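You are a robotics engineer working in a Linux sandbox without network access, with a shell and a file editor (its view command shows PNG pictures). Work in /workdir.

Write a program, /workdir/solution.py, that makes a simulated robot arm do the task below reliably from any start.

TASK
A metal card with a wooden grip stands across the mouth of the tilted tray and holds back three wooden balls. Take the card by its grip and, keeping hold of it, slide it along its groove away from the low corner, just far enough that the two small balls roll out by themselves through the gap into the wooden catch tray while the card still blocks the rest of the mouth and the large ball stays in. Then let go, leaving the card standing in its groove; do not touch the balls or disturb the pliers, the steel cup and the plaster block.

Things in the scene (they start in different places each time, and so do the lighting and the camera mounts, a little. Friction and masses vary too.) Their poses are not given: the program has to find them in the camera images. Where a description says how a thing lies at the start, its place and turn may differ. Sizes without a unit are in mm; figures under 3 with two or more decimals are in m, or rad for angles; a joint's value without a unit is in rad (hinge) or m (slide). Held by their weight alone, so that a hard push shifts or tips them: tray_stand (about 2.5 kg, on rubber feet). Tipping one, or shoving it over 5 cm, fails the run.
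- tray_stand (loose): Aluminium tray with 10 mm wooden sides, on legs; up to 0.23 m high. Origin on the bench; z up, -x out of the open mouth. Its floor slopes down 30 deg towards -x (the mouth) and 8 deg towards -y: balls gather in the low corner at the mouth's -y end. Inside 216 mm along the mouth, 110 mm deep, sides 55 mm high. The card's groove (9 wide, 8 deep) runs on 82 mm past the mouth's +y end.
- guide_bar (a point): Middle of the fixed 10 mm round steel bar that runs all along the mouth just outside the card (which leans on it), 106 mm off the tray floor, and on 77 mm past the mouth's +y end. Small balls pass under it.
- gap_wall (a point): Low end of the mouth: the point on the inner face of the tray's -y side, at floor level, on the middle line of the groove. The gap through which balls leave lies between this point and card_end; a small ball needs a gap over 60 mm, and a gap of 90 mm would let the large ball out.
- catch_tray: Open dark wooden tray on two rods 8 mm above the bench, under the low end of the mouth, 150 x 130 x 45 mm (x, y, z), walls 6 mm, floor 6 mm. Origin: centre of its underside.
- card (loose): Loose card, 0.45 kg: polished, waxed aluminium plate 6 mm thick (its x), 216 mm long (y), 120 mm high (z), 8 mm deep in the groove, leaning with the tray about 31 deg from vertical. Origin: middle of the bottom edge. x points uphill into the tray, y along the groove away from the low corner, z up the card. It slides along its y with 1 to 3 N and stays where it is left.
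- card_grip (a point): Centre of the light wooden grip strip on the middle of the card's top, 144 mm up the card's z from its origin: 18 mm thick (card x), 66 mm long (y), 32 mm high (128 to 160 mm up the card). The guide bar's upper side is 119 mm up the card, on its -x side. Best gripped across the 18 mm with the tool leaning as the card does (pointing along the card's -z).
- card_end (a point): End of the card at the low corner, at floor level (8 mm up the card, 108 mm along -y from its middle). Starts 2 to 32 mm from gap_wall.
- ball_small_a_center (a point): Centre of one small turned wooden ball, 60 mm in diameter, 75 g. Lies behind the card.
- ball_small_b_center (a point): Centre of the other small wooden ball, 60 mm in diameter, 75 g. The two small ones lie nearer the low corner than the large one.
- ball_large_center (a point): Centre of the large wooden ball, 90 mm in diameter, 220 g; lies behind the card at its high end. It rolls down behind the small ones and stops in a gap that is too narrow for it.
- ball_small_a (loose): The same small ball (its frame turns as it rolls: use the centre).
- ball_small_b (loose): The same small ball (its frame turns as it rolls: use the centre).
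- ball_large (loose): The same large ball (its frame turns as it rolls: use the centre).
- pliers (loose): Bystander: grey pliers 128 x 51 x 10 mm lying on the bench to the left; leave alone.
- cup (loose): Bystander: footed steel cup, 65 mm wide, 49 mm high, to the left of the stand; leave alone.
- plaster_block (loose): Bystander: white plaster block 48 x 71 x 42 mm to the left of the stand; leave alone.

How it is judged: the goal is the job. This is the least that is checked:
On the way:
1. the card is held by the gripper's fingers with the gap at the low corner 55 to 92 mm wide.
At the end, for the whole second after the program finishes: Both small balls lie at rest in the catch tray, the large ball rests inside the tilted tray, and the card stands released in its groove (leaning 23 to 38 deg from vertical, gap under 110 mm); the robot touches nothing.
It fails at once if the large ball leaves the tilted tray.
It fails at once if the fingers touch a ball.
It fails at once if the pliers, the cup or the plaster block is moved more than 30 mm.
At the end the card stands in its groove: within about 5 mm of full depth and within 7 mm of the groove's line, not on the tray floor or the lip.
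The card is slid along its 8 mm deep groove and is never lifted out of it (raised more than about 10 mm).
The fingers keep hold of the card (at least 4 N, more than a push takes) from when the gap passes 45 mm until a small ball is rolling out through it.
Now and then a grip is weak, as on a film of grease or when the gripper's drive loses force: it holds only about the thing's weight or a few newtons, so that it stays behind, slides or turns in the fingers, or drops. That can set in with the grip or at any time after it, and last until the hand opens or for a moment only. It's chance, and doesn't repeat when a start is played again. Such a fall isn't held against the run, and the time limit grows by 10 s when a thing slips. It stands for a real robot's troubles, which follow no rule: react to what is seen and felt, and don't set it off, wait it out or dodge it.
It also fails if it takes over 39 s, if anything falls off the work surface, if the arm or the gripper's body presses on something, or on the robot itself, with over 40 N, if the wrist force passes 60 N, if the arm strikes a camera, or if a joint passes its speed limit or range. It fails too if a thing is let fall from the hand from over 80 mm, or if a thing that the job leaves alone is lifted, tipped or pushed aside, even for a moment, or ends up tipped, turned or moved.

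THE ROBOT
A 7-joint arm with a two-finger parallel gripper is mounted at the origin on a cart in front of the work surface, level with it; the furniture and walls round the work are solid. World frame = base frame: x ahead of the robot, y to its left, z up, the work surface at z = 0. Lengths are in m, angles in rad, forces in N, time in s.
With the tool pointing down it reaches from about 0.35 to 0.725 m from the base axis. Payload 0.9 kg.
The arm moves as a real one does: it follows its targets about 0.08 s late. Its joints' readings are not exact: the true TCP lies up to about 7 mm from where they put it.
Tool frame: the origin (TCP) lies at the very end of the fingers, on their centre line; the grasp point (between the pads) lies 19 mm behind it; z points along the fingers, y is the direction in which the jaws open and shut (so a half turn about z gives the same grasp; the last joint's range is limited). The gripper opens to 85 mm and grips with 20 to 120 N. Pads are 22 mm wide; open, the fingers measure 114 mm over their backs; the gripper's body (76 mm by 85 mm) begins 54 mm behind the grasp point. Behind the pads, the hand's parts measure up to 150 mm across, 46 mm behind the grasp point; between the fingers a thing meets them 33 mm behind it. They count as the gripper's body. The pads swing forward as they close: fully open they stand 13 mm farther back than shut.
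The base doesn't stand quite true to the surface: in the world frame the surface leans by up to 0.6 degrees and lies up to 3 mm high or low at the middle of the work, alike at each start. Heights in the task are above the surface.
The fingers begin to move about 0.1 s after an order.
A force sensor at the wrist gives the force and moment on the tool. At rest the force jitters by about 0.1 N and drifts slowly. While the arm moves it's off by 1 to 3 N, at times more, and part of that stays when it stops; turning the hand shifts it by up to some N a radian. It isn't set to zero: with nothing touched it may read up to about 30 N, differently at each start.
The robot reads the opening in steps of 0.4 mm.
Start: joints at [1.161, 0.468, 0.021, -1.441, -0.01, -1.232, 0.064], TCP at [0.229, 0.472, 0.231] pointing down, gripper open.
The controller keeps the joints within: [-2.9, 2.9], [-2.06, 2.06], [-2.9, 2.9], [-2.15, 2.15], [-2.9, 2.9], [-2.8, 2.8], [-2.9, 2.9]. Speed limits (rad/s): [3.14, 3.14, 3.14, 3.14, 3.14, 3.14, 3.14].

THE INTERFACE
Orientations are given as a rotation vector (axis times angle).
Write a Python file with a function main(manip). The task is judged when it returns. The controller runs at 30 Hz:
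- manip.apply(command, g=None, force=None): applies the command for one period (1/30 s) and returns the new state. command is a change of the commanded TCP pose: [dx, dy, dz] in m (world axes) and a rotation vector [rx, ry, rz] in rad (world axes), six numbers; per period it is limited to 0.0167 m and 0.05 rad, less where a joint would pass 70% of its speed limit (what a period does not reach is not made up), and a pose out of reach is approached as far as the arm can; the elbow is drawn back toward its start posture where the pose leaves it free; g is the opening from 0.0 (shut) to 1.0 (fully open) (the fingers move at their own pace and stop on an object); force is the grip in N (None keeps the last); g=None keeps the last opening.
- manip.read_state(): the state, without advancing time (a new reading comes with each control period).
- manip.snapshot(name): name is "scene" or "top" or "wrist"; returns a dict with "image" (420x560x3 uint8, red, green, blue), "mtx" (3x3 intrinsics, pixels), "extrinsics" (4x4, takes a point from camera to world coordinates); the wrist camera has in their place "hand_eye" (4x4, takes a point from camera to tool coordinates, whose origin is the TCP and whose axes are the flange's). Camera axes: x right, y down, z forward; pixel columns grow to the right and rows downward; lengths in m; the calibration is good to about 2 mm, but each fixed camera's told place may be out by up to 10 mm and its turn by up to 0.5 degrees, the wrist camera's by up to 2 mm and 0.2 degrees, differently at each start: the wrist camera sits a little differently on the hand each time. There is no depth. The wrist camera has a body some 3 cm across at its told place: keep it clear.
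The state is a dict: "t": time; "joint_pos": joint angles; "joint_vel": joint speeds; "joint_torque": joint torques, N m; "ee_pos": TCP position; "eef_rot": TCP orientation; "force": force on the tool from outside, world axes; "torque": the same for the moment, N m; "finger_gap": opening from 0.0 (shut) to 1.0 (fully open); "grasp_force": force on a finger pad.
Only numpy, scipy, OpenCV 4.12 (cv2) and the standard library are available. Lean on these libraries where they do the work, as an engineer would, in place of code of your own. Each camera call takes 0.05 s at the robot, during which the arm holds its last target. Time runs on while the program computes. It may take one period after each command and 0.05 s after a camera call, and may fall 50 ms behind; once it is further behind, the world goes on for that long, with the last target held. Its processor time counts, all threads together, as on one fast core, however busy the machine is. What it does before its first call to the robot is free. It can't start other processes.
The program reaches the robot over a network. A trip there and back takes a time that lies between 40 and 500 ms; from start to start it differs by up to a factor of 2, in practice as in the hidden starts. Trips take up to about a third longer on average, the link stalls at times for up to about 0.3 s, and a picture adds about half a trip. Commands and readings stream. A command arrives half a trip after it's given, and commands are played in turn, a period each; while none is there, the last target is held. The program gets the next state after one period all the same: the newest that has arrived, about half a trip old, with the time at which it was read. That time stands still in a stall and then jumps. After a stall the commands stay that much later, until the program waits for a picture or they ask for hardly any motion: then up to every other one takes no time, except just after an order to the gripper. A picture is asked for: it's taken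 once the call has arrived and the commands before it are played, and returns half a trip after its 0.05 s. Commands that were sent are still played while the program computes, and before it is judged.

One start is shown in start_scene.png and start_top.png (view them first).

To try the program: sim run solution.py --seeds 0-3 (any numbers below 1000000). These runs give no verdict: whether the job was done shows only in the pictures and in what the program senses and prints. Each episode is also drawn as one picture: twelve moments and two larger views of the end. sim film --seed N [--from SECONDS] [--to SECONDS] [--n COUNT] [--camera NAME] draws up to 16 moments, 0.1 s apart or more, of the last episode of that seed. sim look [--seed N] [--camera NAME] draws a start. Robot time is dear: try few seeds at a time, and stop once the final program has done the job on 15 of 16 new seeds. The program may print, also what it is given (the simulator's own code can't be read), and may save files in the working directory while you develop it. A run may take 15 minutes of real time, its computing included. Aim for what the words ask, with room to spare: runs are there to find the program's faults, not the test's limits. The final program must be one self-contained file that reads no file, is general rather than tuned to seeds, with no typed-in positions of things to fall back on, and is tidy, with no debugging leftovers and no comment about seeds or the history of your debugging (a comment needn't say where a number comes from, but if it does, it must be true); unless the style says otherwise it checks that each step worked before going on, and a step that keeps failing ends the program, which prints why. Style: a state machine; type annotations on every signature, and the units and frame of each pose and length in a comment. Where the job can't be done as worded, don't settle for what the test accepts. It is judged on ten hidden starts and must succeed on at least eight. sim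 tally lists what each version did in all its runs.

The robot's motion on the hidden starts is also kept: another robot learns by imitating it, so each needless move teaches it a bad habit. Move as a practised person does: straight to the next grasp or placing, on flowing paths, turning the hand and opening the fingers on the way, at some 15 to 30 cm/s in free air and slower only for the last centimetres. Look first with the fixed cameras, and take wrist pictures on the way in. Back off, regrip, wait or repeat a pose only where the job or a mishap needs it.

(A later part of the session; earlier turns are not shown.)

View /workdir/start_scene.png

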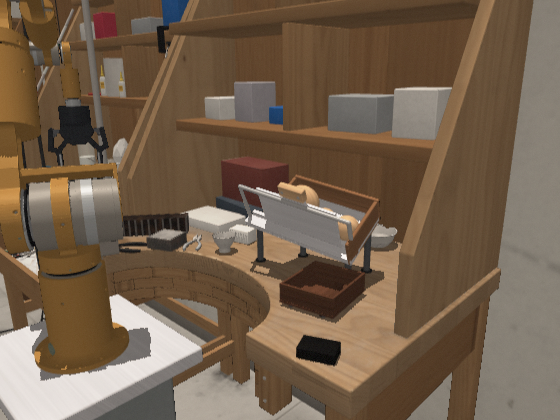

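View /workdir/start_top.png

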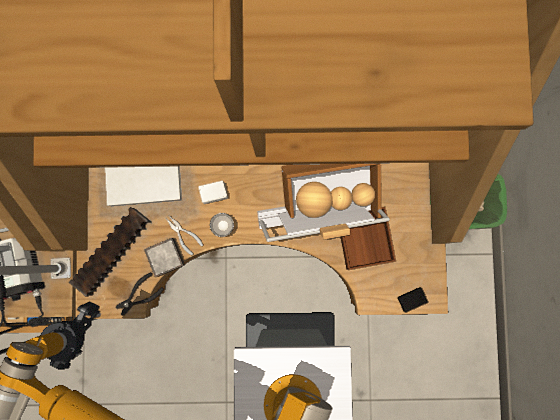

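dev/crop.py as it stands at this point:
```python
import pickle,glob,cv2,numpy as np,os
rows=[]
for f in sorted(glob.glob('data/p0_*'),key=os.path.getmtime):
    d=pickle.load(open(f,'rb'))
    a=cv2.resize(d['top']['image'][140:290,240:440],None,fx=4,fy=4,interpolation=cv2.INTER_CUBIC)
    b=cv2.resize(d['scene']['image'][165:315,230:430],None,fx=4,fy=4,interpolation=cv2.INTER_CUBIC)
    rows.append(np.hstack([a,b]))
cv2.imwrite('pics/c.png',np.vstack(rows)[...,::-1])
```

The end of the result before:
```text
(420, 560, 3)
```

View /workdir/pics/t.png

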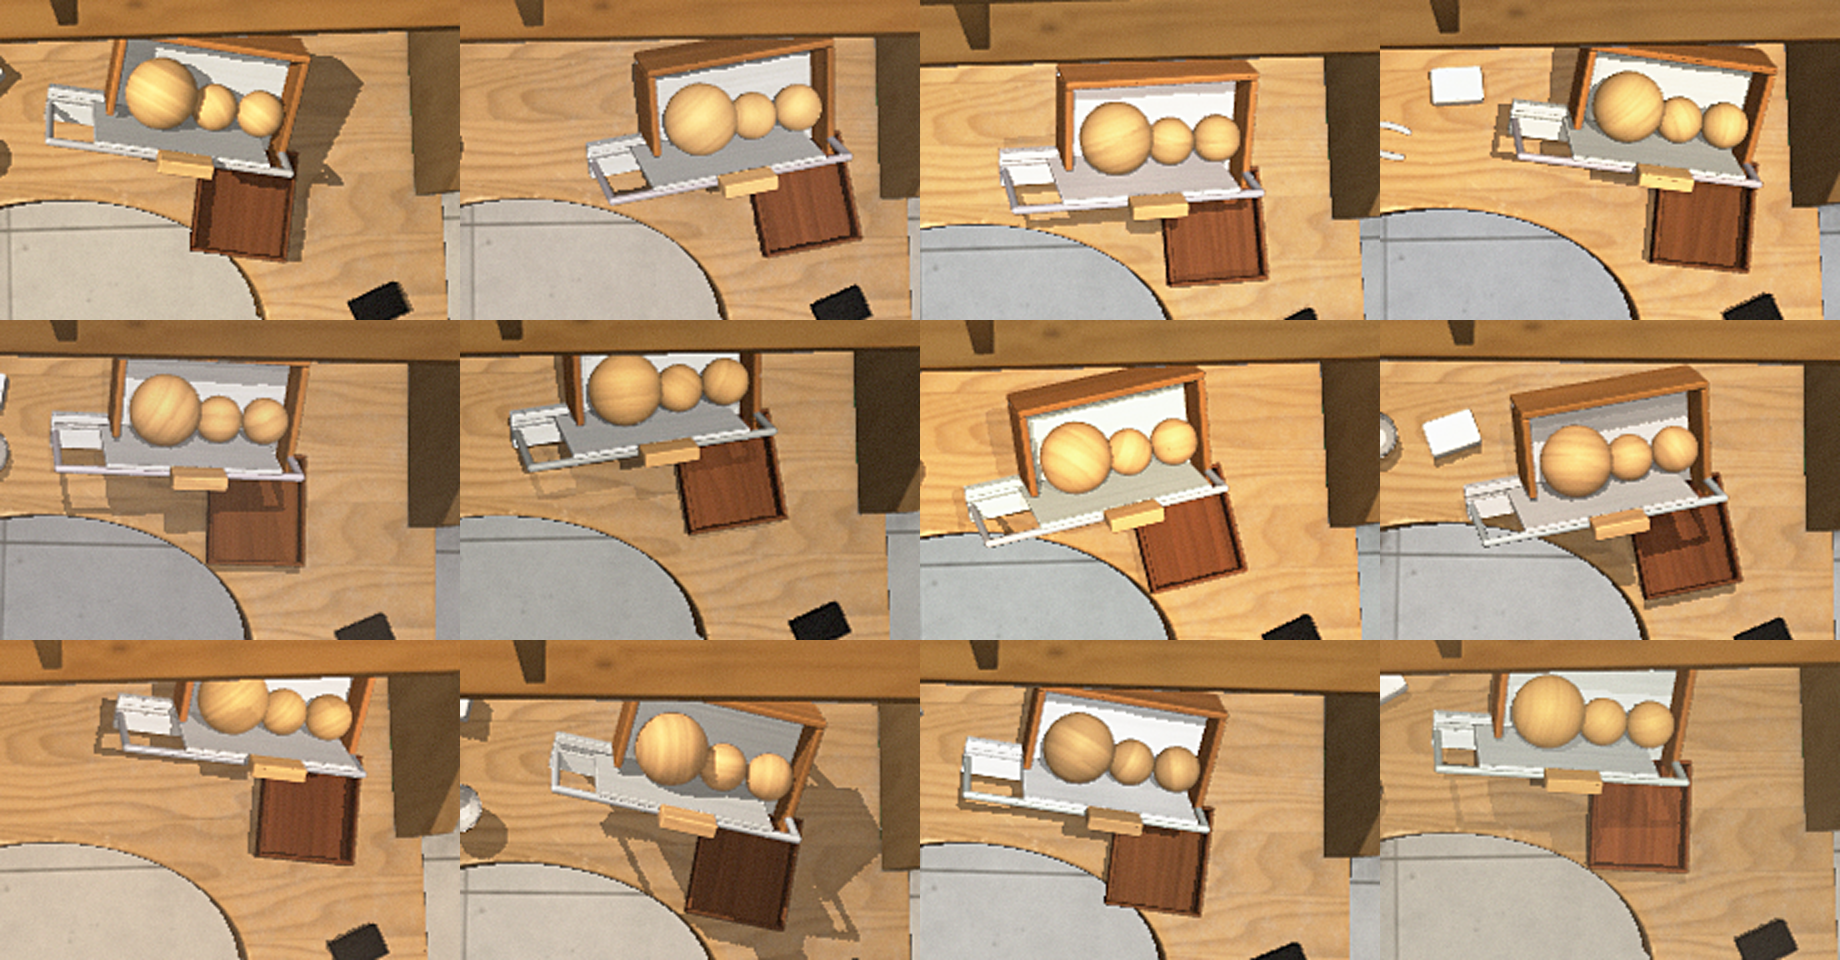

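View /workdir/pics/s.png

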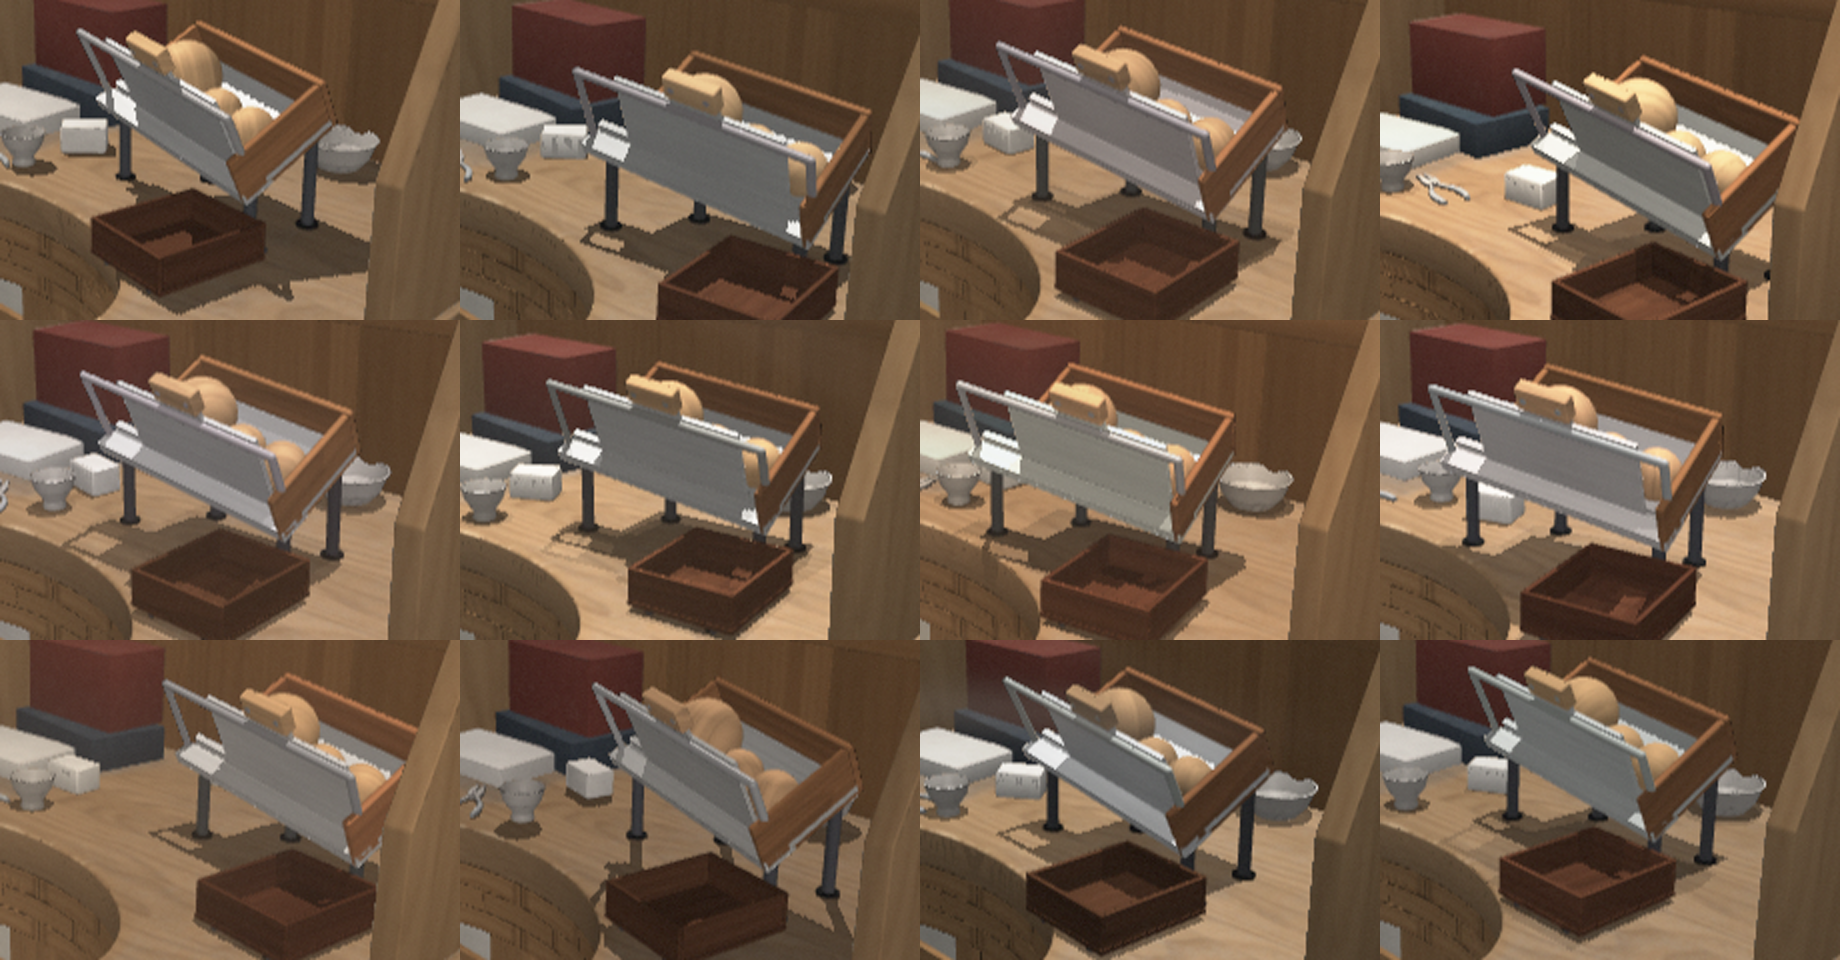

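```bash
cd /workdir; cat > dev/tri.py <<'E'
import pickle,glob,cv2,numpy as np,os
from scipy.spatial.transform import Rotation as Ro
np.set_printoptions(precision=1,suppress=True)
D=[pickle.load(open(f,'rb')) for f in sorted(glob.glob('data/p0_*'),key=os.path.getmtime)]
def ray(c,u,v):
    E=c['extrinsics'];d=E[:3,:3]@np.linalg.solve(c['mtx'],[u,v,1]);return E[:3,3],d/np.linalg.norm(d)
def tri(d,a,b,oy):
    r=[ray(d['top'],240+(a[0]+.5)/4-.5,140+(a[1]-oy+.5)/4-.5),ray(d['scene'],230+(b[0]-800+.5)/4-.5,165+(b[1]-oy+.5)/4-.5)]
    A=sum(np.eye(3)-np.outer(x,x) for o,x in r);B=sum((np.eye(3)-np.outer(x,x))@o for o,x in r)
    p=np.linalg.solve(A,B);return p,np.linalg.norm(np.cross(p-r[0][0],r[0][1]))
P=[dict(barL=((135,390),(879,96)),barR=((605,242),(1370,237)),rimBL=((181,120),(1097,46)),rimFL=((217,288),None),wallFR=((560,226),(1355,322)),catchFL=((462,465),(1094,497)),catchFR=((650,402),(1335,556)),gripTL=((372,328),(1086,97)),gripTR=((485,295),(1208,116))),
dict(barL=((177,899),(986,661)),barR=((662,1000),(1312,836)),rimBR=((717,768),(1514,757)),wallFR=((620,982),(1317,935)),catchFL=((426,1136),(1022,1057)),catchFR=((625,1177),(1170,1148)),catchBR=((660,958),(1395,1070)),gripTL=((390,946),(1098,657)))]
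for i,d in enumerate(D):
    W={k:tri(d,*v,600*i) for k,v in P[i].items() if v[1]}
    y=W['barL'][0]-W['barR'][0];yaw=np.arctan2(-y[0],y[1]);print('yaw',np.degrees(yaw),'slope',np.degrees(np.arcsin(y[2]/np.linalg.norm(y))),np.linalg.norm(y))
    R=Ro.from_euler('ZXY',[yaw,np.radians(8),np.radians(-30)]).as_matrix()
    o=W['barL'][0]-R@[-.0095,.293,.106];print('origin',o*1e3)
    Rz=Ro.from_euler('Z',yaw).as_matrix()
    for k,(p,e) in W.items(): print(k,p*1e3,round(e*1e3,1),R.T@(p-o)*1e3,Rz.T@(p-o)*1e3)
E
python3 dev/tri.py
```

```text
yaw 16.382932403280343 slope 8.225104990043793 0.3016122560933595
origin [ 559.2 -223.9   90.4]
barL [422.1  25.5 217.4] 7.9 [ -9.5 293.  106. ] [-61.2 278.  127. ]
barR [ 506.3 -260.8  174.3] 8.7 [-10.1  -8.6 105. ] [-61.2 -20.5  83.8]
rimBL [577.6  -4.7 228.3] 8.0 [122.8 222.3  53.8] [ 79.4 205.1 137.9]
wallFR [ 522.  -243.8  119.3] 8.7 [-21.   -4.5  46.4] [-41.4  -8.6  28.8]
catchFL [ 374.1 -187.7   48.2] 10.7 [-171.9   80.2   37. ] [-167.4   86.9  -42.3]
catchFR [ 411.5 -313.    46.2] 9.2 [-163.4  -49.5   50.8] [-166.9  -43.8  -44.3]
gripTL [ 453.5 -111.3  233.6] 7.0 [  0.9 156.4 141. ] [-69.7 137.8 143.1]
gripTR [ 472.3 -178.9  230.8] 8.8 [  3.6  86.6 147.5] [-70.7  67.7 140.3]
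yaw -11.198426564109917 slope 8.26292049228669 0.3000038142122049
origin [ 511.5 -268.8   97.9]
barL [505.4  15.9 224.8] 2.3 [ -9.5 293.  106. ] [-61.2 278.  127. ]
barR [ 447.8 -275.4  181.7] 1.8 [-10.2  -7.  104.8] [-61.2 -18.9  83.9]
rimBR [ 586.  -307.8  198.9] 1.9 [121.5  -9.5  49.2] [ 80.6 -23.8 101.1]
wallFR [ 463.5 -264.9  121.3] 4.5 [-29.5  -2.2  44.7] [-47.9  -5.5  23.4]
catchFL [ 364.3 -147.2   52.2] 2.0 [-174.4   83.4   33.9] [-168.    90.7  -45.7]
catchFR [ 336.4 -276.5   52.3] 0.4 [-167.2  -47.5   51.1] [-170.3  -41.6  -45.6]
catchBR [ 481.8 -304.8   50.7] 2.7 [-39.7 -47.3 -24.4] [-22.1 -41.1 -47.2]
gripTL [ 476.1 -105.9  247.5] 2.1 [  6.  172.2 143.1] [-66.3 152.9 149.7]
```

```bash
cd /workdir; cat > dev/probe1.py <<'E'
import numpy as np, pickle
from scipy.spatial.transform import Rotation as Ro
def main(manip):
    s=manip.read_state()
    d={n:manip.snapshot(n) for n in ('scene','top')}
    seed=0 if abs(d['top']['extrinsics'][0,3]-.3916)<1e-3 else 1
    o,yaw,gy=[((.5115,-.2688,.0979),-11.2,.138),((.5592,-.2239,.095),16.4,.122)][seed]
    R=Ro.from_euler('ZXY',[yaw,8,-30],degrees=True).as_matrix();o=np.array(o)
    Rt=Ro.from_matrix(R@np.array([[0,1,0],[1,0,0],[0,0,-1]]))
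    cur=[s['ee_pos'].copy(),Ro.from_rotvec(s['eef_rot'])];log=[];shots=[]
    def move(p,r,T,g=None,arc=False):
        p0,r0=cur;n=int(T*30);dr=(r*r0.inv()).as_rotvec()
        c0=np.array([np.hypot(*p0[:2]),np.arctan2(p0[1],p0[0]),p0[2]]);c1=np.array([np.hypot(*p[:2]),np.arctan2(p[1],p[0]),p[2]])
        for i in range(1,n+1):
            u=i/n;u=u*u*(3-2*u)
            if arc:
                c=c0+(c1-c0)*u;q=np.array([c[0]*np.cos(c[1]),c[0]*np.sin(c[1]),c0[2]+(c1[2]-c0[2])*(1-(1-u)**2)])
            else:q=p0+(p-p0)*u
            rr=Ro.from_rotvec(dr*u)*r0
            log.append(manip.apply(np.r_[q-cur[0],(rr*cur[1].inv()).as_rotvec()],g=g));cur[:]=q,rr
            log[-1]['cmd']=q
        for i in range(10):log.append(manip.apply([0]*6));log[-1]['cmd']=q
        w=manip.snapshot('wrist');s=manip.read_state();w['state']=s;shots.append(w)
        print(s['t'],(s['ee_pos']-p).round(4),(Ro.from_rotvec(s['eef_rot'])*r.inv()).as_rotvec().round(4),s['joint_pos'].round(2),s['force'].round(1),s['finger_gap'])
    move(o+R@[0,gy,.122+.13],Rt,3.5,arc=True)
    move(o+R@[0,gy,.122+.08],Rt,.7,g=.55)
    move(o+R@[0,gy,.122+.05],Rt,.6)
    move(o+R@[0,gy+.05,.122+.05],Rt,.6,g=.21)
    d['scene2']=manip.snapshot('scene');d['top2']=manip.snapshot('top')
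    move(o+R@[0.03,gy-.06,.122+.10],Rt,1.,g=1)
    move(o+R@[0.0,gy+.1,.122+.12],Rt,1.2,g=1)
    d['log']=log;d['shots']=shots
    pickle.dump(d,open(f'/workdir/data/p1_{seed}.pkl','wb'))
E
sim run dev/probe1.py --seeds 0-1; python3 -c "
import pickle,cv2,numpy as np
for s in (0,1):
  d=pickle.load(open(f'data/p1_{s}.pkl','rb'));I=[w['image'] for w in d['shots']]+[d['scene2']['image'],d['top2']['image'],d['top']['image']]
  cv2.imwrite(f'pics/w{s}.png',np.vstack([np.hstack(I[i:i+3]) for i in (0,3,6)])[...,::-1])
"
```

View /workdir/pics/w0.png

View /workdir/pics/w1.png

```text
seed 0: ran (13.17 s)
  peaks (forces smoothed over 0.04 s; joint_speed as a share of its limit): {'wrist_N': 0.79, 'joint_speed': 0.27}
  printed:
    4.4667 [0.0001 0.0001 0.0006] [ 0.0007 -0.0004  0.0008] [-0.   -0.03 -0.4  -1.86  0.29 -0.83 -1.89] [  7.7  17.8 -29.3] 0.9988875878220139
    5.725 [ 0.0006  0.0008 -0.0005] [0.0032 0.0011 0.0008] [-0.08  0.06 -0.32 -1.91  0.38 -0.71 -1.96] [  7.8  17.6 -28.8] 0.5483255269320843
    6.8917 [ 0.0004  0.0007 -0.0005] [0.003  0.0012 0.0006] [-0.13  0.12 -0.27 -1.93  0.42 -0.64 -2.01] [  7.7  17.6 -28.6] 0.5483255269320843
    8.0583 [0.0002 0.0005 0.0004] [0.0013 0.0001 0.0011] [-0.    0.08 -0.23 -1.96  0.28 -0.6  -1.75] [  7.9  17.7 -29.3] 0.20827868852459017
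    10.0333 [0.0013 0.0006 0.0007] [ 0.0021 -0.0013  0.0017] [-0.35  0.11 -0.24 -1.77  0.45 -0.86 -2.15] [  7.8  17.8 -29.2] 0.9988875878220139
    11.8083 [-0.0006  0.0005  0.0008] [ 0.0011 -0.0009  0.0011] [-0.06 -0.11 -0.01 -1.95  0.08 -0.77 -1.45] [  7.8  17.6 -29. ] 0.9988875878220139
seed 1: ran (12.61 s)
  peaks (forces smoothed over 0.04 s; joint_speed as a share of its limit): {'wrist_N': 0.69, 'joint_speed': 0.42}
  printed:
    4.2917 [0.0013 0.0003 0.0004] [0.0026 0.0007 0.0025] [-0.46  0.15 -0.24 -1.67  0.59 -1.19 -2.7 ] [  2.6 -14.7  -6.4] 0.9988875878220139
    5.5167 [ 0.0006  0.0005 -0.0005] [0.0035 0.0015 0.0007] [-0.49  0.19 -0.14 -1.75  0.61 -1.05 -2.71] [  2.6 -14.9  -5.9] 0.5483255269320843
    6.6167 [ 0.0006  0.0007 -0.0004] [0.004  0.001  0.0003] [-0.51  0.22 -0.08 -1.79  0.62 -0.97 -2.72] [  2.5 -14.8  -6.3] 0.5483255269320843
    7.7167 [0.0003 0.001  0.0011] [ 0.0008 -0.0008  0.0022] [-0.43  0.12 -0.06 -1.88  0.59 -0.92 -2.62] [  2.6 -14.9  -6. ] 0.20827868852459017
    9.5583 [0.0009 0.0001 0.0002] [0.0021 0.0011 0.0023] [-0.65  0.28 -0.02 -1.55  0.56 -1.16 -2.68] [  2.8 -14.7  -6.1] 0.9988875878220139
    11.275 [-0.0008  0.0009  0.0003] [0.0015 0.0008 0.0011] [-0.44 -0.07 -0.02 -1.88  0.51 -1.07 -2.47] [  2.5 -14.7  -6.4] 0.9988875878220139
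seed 0 drawn, picture: /workdir/pics/film_4_0.png
seed 1 drawn, picture: /workdir/pics/film_4_1.png
2 run
```

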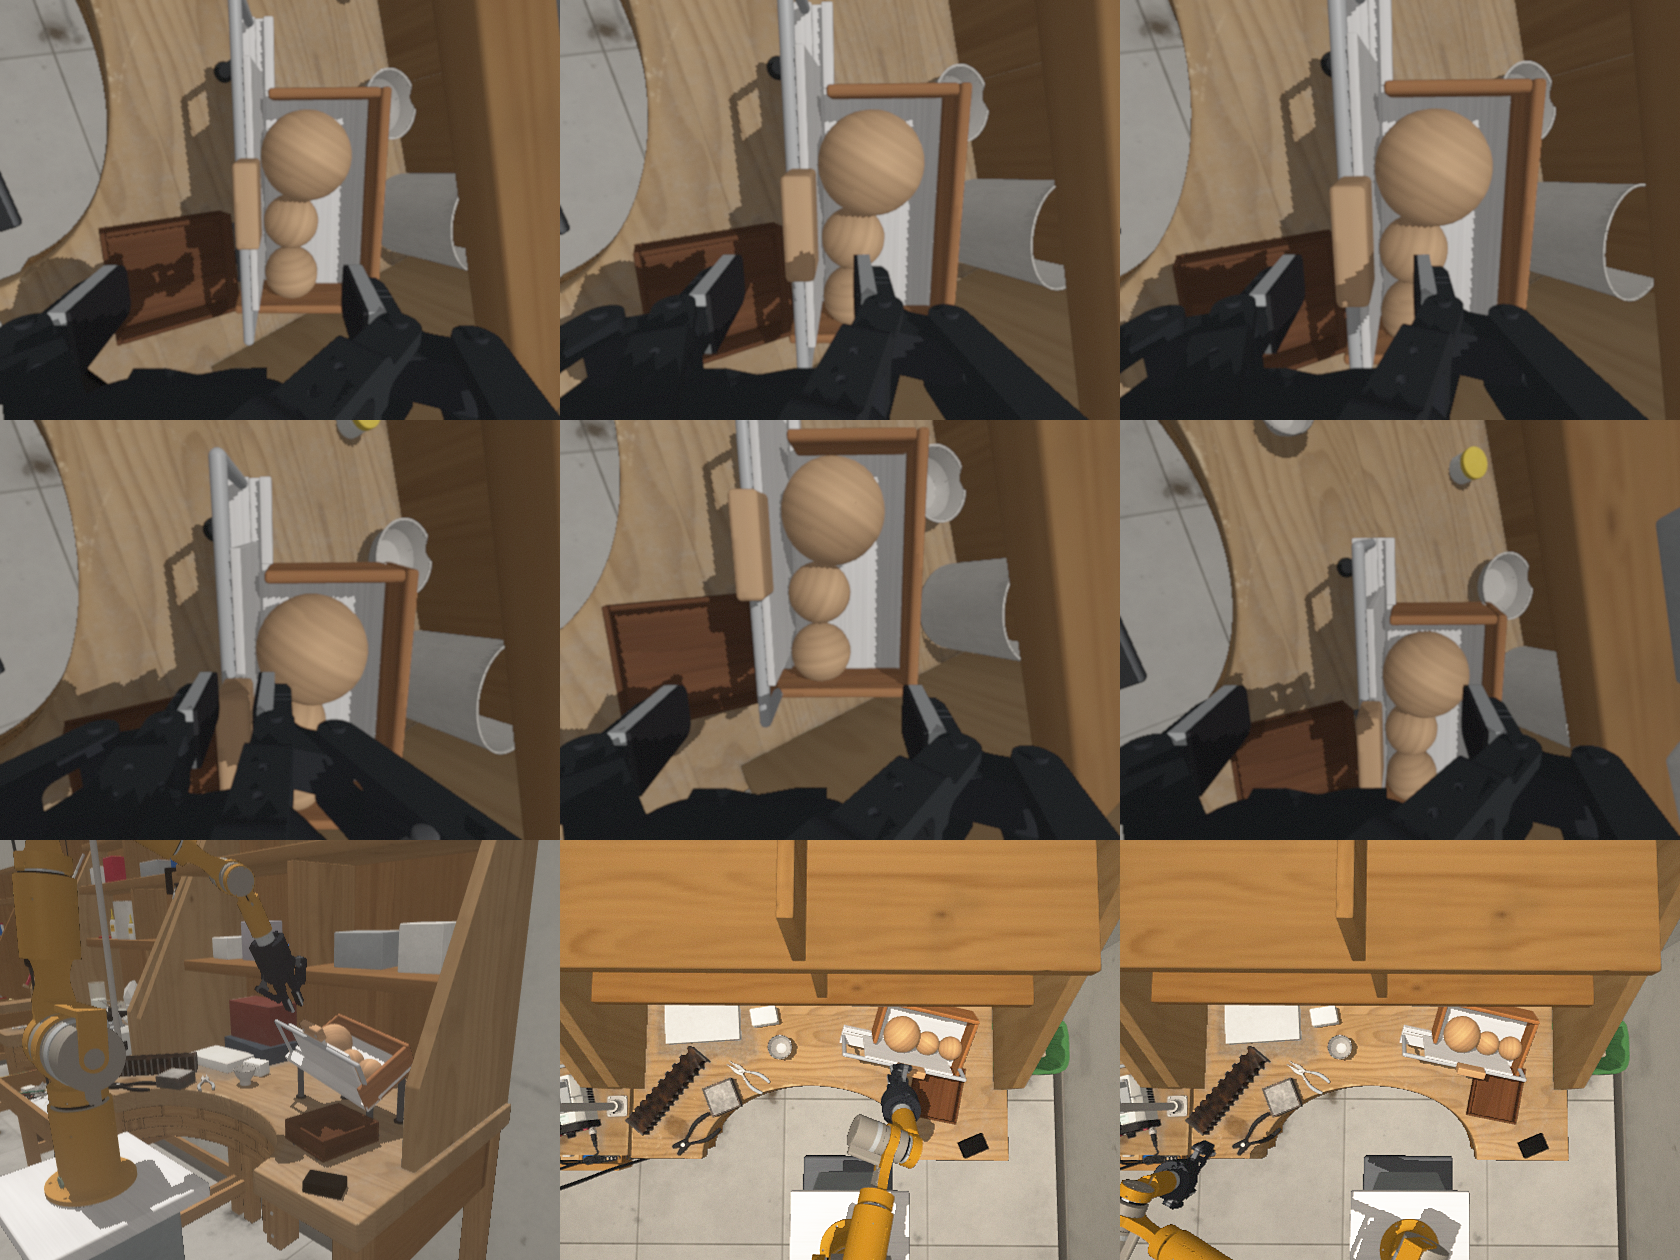

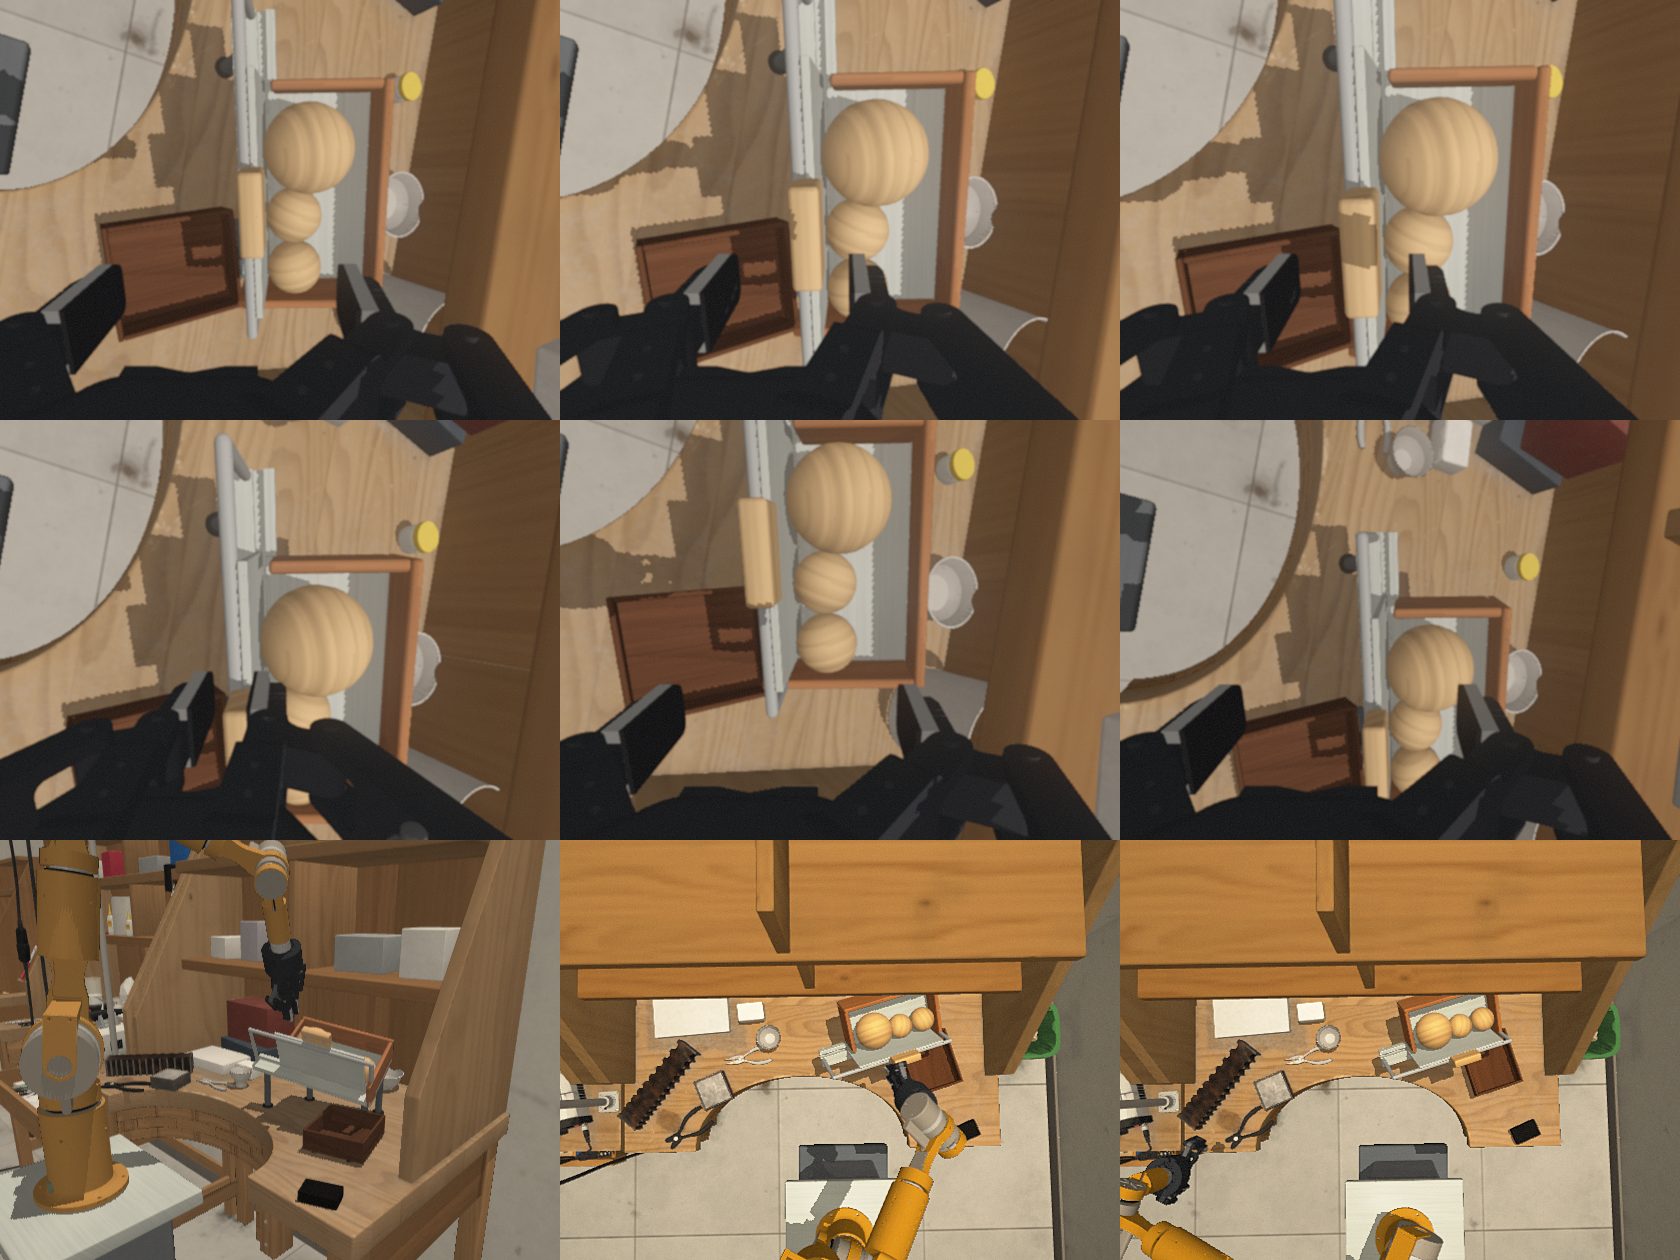

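```bash
cd /workdir; python3 -c "
import pickle,cv2,numpy as np
R=[]
for s,k in ((0,4),(1,0)):
  d=pickle.load(open(f'data/p1_{s}.pkl','rb'));I=d['shots'][k]['image'][0:350,30:420]
  L=np.log(I.astype(np.float32)+8);f=2*L[...,0]-L[...,1]-L[...,2]
  F=np.repeat(np.clip(f*120+20,0,255).astype(np.uint8)[...,None],3,2)
  R.append(cv2.resize(np.hstack([I,F]),None,fx=2.3,fy=2.3,interpolation=cv2.INTER_CUBIC))
cv2.imwrite('pics/c.png',np.vstack(R)[...,::-1])
"
```

View /workdir/pics/c.png

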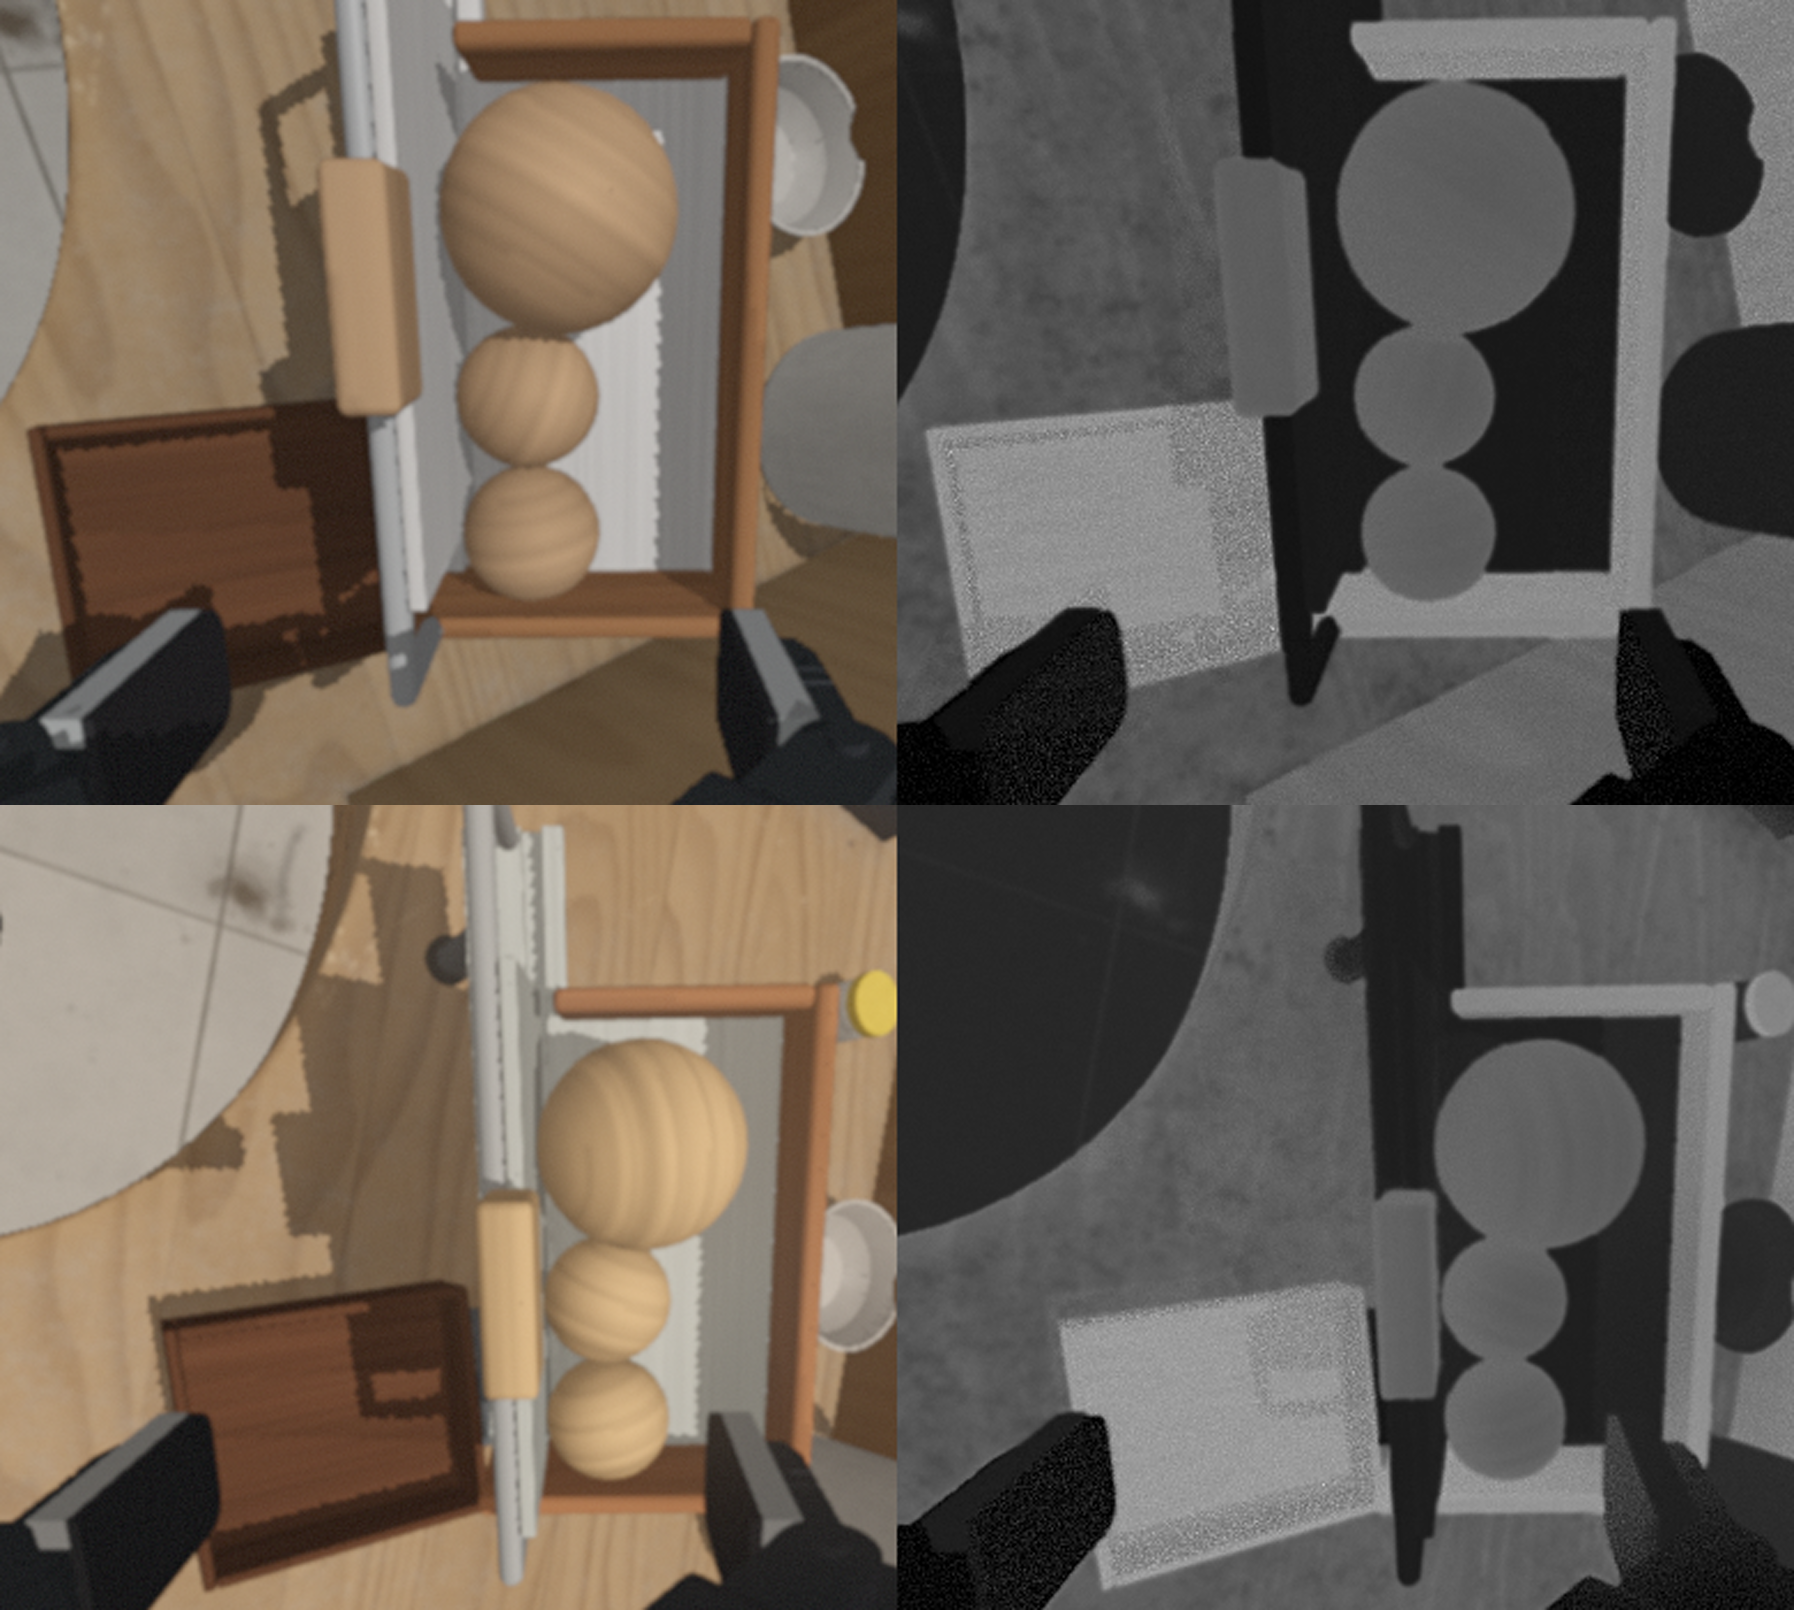

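```bash
cd /workdir; cat > dev/geo.py <<'E'
import pickle,cv2,numpy as np
from scipy.spatial.transform import Rotation as Ro
from scipy.optimize import least_squares
from scipy.ndimage import map_coordinates
np.set_printoptions(precision=2,suppress=True,linewidth=160)
TILT=Ro.from_euler('XY',[8,-30],degrees=True).as_matrix()
G0=dict(xb=114.5,xbo=124.5,r=3,barx=-8,cx0=-170,cy0=-43,cy1=87,h=97,rg=2,ylo=-10,yho=226,gl=33,gx=9)
names=list(G0)
def model(G,gap):
    E=[];r=G['r'];X,Y,Z=np.eye(3)
    def face(a,b,out,drop,r,pol,n,R=np.eye(3)):
        for t in np.linspace(0,1,n):
            p=np.array(a)*(1-t)+np.array(b)*t;d=np.array(b,float)-a
            E.append(np.r_[R@(p-r*out-r*Z),R@(p-r*out-(drop-(r if drop==10 else 0))*Z),R@d/np.linalg.norm(d),R@out,r,pol])
    face([G['barx']-5,0,111],[G['barx']-5,285,111],-X,10,5,1,40)
    face([10,G['ylo'],55],[115,G['ylo'],55],-Y,55,r,-1,15)
    face([70,0,55],[108,0,55],Y,55,r,-1,10)
    face([20,216,55],[108,216,55],-Y,55,r,-1,15)
    face([20,G['yho'],55],[115,G['yho'],55],Y,55,r,-1,15)
    face([G['xb'],10,55],[G['xb'],206,55],-X,55,r,-1,25)
    face([G['xbo'],0,55],[G['xbo'],216,55],X,55,r,-1,25)
    c=gap+108
    face([-5,c-G['gl'],152],[5,c-G['gl'],152],-Y,32,G['rg'],-1,6)
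    face([-5,c+G['gl'],152],[5,c+G['gl'],152],Y,32,G['rg'],-1,6)
    face([G['gx'],c-28,152],[G['gx'],c+28,152],X,32,G['rg'],-1,10)
    z=53-G['h']
    face([G['cx0'],-35,z],[G['cx0'],80,z],-X,45,1,-1,15,TILT.T)
    face([-160,G['cy0'],z],[-50,G['cy0'],z],-Y,45,1,-1,15,TILT.T)
    face([-160,G['cy1'],z],[-50,G['cy1'],z],Y,45,1,-1,15,TILT.T)
    return np.array(E)
def red(I):
    L=np.log(cv2.GaussianBlur(I.astype(np.float32),(0,0),.6)+8);return 2*L[...,0]-L[...,1]-L[...,2]
def proj(E,Rc,pc,K):
    def sil(P):
        n=np.cross(E[:,6:9],P-pc);n/=np.linalg.norm(n,axis=1)[:,None];n*=np.sign((n*E[:,9:12]).sum(1))[:,None];return P+n*E[:,12:13],n
    a,n=sil(E[:,:3]);b,_=sil(E[:,3:6]);P=np.where((((b-a)*n).sum(1)>0)[:,None],b,a)
    f=lambda P:(lambda q:q[:,:2]/q[:,2:])((P-pc)@Rc@K.T)
    u=f(P);t=f(P+E[:,6:9])-u;m=np.c_[-t[:,1],t[:,0]];m/=np.linalg.norm(m,axis=1)[:,None];m*=np.sign((m*(f(P+n)-u)).sum(1))[:,None]
    return u,m*E[:,13:14]
V=[]
for s in (0,1):
    d=pickle.load(open(f'data/p1_{s}.pkl','rb'))
    for w in d['shots']:
        R=Ro.from_rotvec(w['state']['eef_rot']).as_matrix();H=w['hand_eye']
        V.append(dict(s=s,R=R@H[:3,:3],p=1e3*(w['state']['ee_pos']+R@H[:3,3]),K=w['mtx'],I=w['image'],F=red(w['image'])))
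x0=np.r_[[511.5,-268.8,98,0,0,-11.2,30,0,0,0],[559,-224,95,0,0,16.4,12,0,0,0],list(G0.values())]
def allp(x):
    G=dict(zip(names,x[20:]));M=[model(G,x[10*s+6]) for s in (0,1)];o=[]
    for v in V:
        q=x[10*v['s']:];R=Ro.from_euler('ZXY',[q[5],q[3],q[4]],degrees=True).as_matrix()@TILT
        o.append(proj(M[v['s']],R.T@v['R']@Ro.from_rotvec(q[7:10],degrees=True).as_matrix(),R.T@(v['p']-q[:3]),v['K']))
    return o
x=x0.copy()
for W in (12,8,5,3,3):
    T=[]
    for v,(u,m) in zip(V,allp(x)):
        t=np.arange(-W-1,W+1.01,.25);P=u[:,None]+m[:,None]*t[None,:,None]
        f=map_coordinates(v['F'],[P[...,1],P[...,0]],order=3,mode='nearest');g=f[:,8:]-f[:,:-8];k=g.argmax(1)
        ok=(g.max(1)>.15)&(k>0)&(k<g.shape[1]-1)&(u[:,1]>3)&(u[:,1]<330)&(f.min(1)>-.03)
        T.append((u+m*t[k+4][:,None],m,ok))
    def res(x): return np.r_[np.concatenate([((u-a)*m).sum(1)[ok] for (u,_),(a,m,ok) in zip(allp(x),T)]),(x[20:]-x0[20:])*(.1 if W<6 else 3),x[7:10]*2,x[17:20]*2]
    r=least_squares(res,x,loss='cauchy',f_scale=W/6,max_nfev=15);x=r.x;print(W,np.median(abs(r.fun)),len(r.fun))
print(x[:10],x[10:20],dict(zip(names,x[20:].round(1).tolist())),sep='\n')
O=[]
for v,(u,m),(a,_,ok) in zip(V,allp(x),T):
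    I=cv2.resize(v['I'],None,fx=2,fy=2,interpolation=cv2.INTER_CUBIC)
    for p,q,k in zip(u,a,ok):cv2.circle(I,tuple(((p*2+.5)*16).astype(int)),24,(0,255,0) if k and np.linalg.norm(p-q)<.7 else (255,0,0),-1,cv2.LINE_AA,4)
    O.append(I[:720,60:900])
cv2.imwrite('pics/c.png',np.vstack([np.hstack([O[0],O[4]]),np.hstack([O[8],O[11]])])[...,::-1])
E
time python3 dev/geo.py
```

View /workdir/pics/c.png

```text
12 0.36564676213220365 1579
8 0.3430218295228123 1656
5 0.28380725865874507 1622
3 0.2716397636164287 1608
3 0.2625009295122249 1605
[ 509.91 -264.75   96.08    0.04   -1.09  -10.94   27.5     0.3    -0.01    0.1 ]
[ 565.66 -227.44   96.79   -0.35   -1.35   17.2    13.21    0.33    0.53   -0.04]
{'xb': 115.2, 'xbo': 125.8, 'r': 9.5, 'barx': -9.0, 'cx0': -170.0, 'cy0': -43.1, 'cy1': 85.1, 'h': 96.2, 'rg': 9.1, 'ylo': -10.9, 'yho': 225.4, 'gl': 32.9, 'gx': 7.5}

real	0m21.618s
user	0m34.813s
sys	0m0.184s
```

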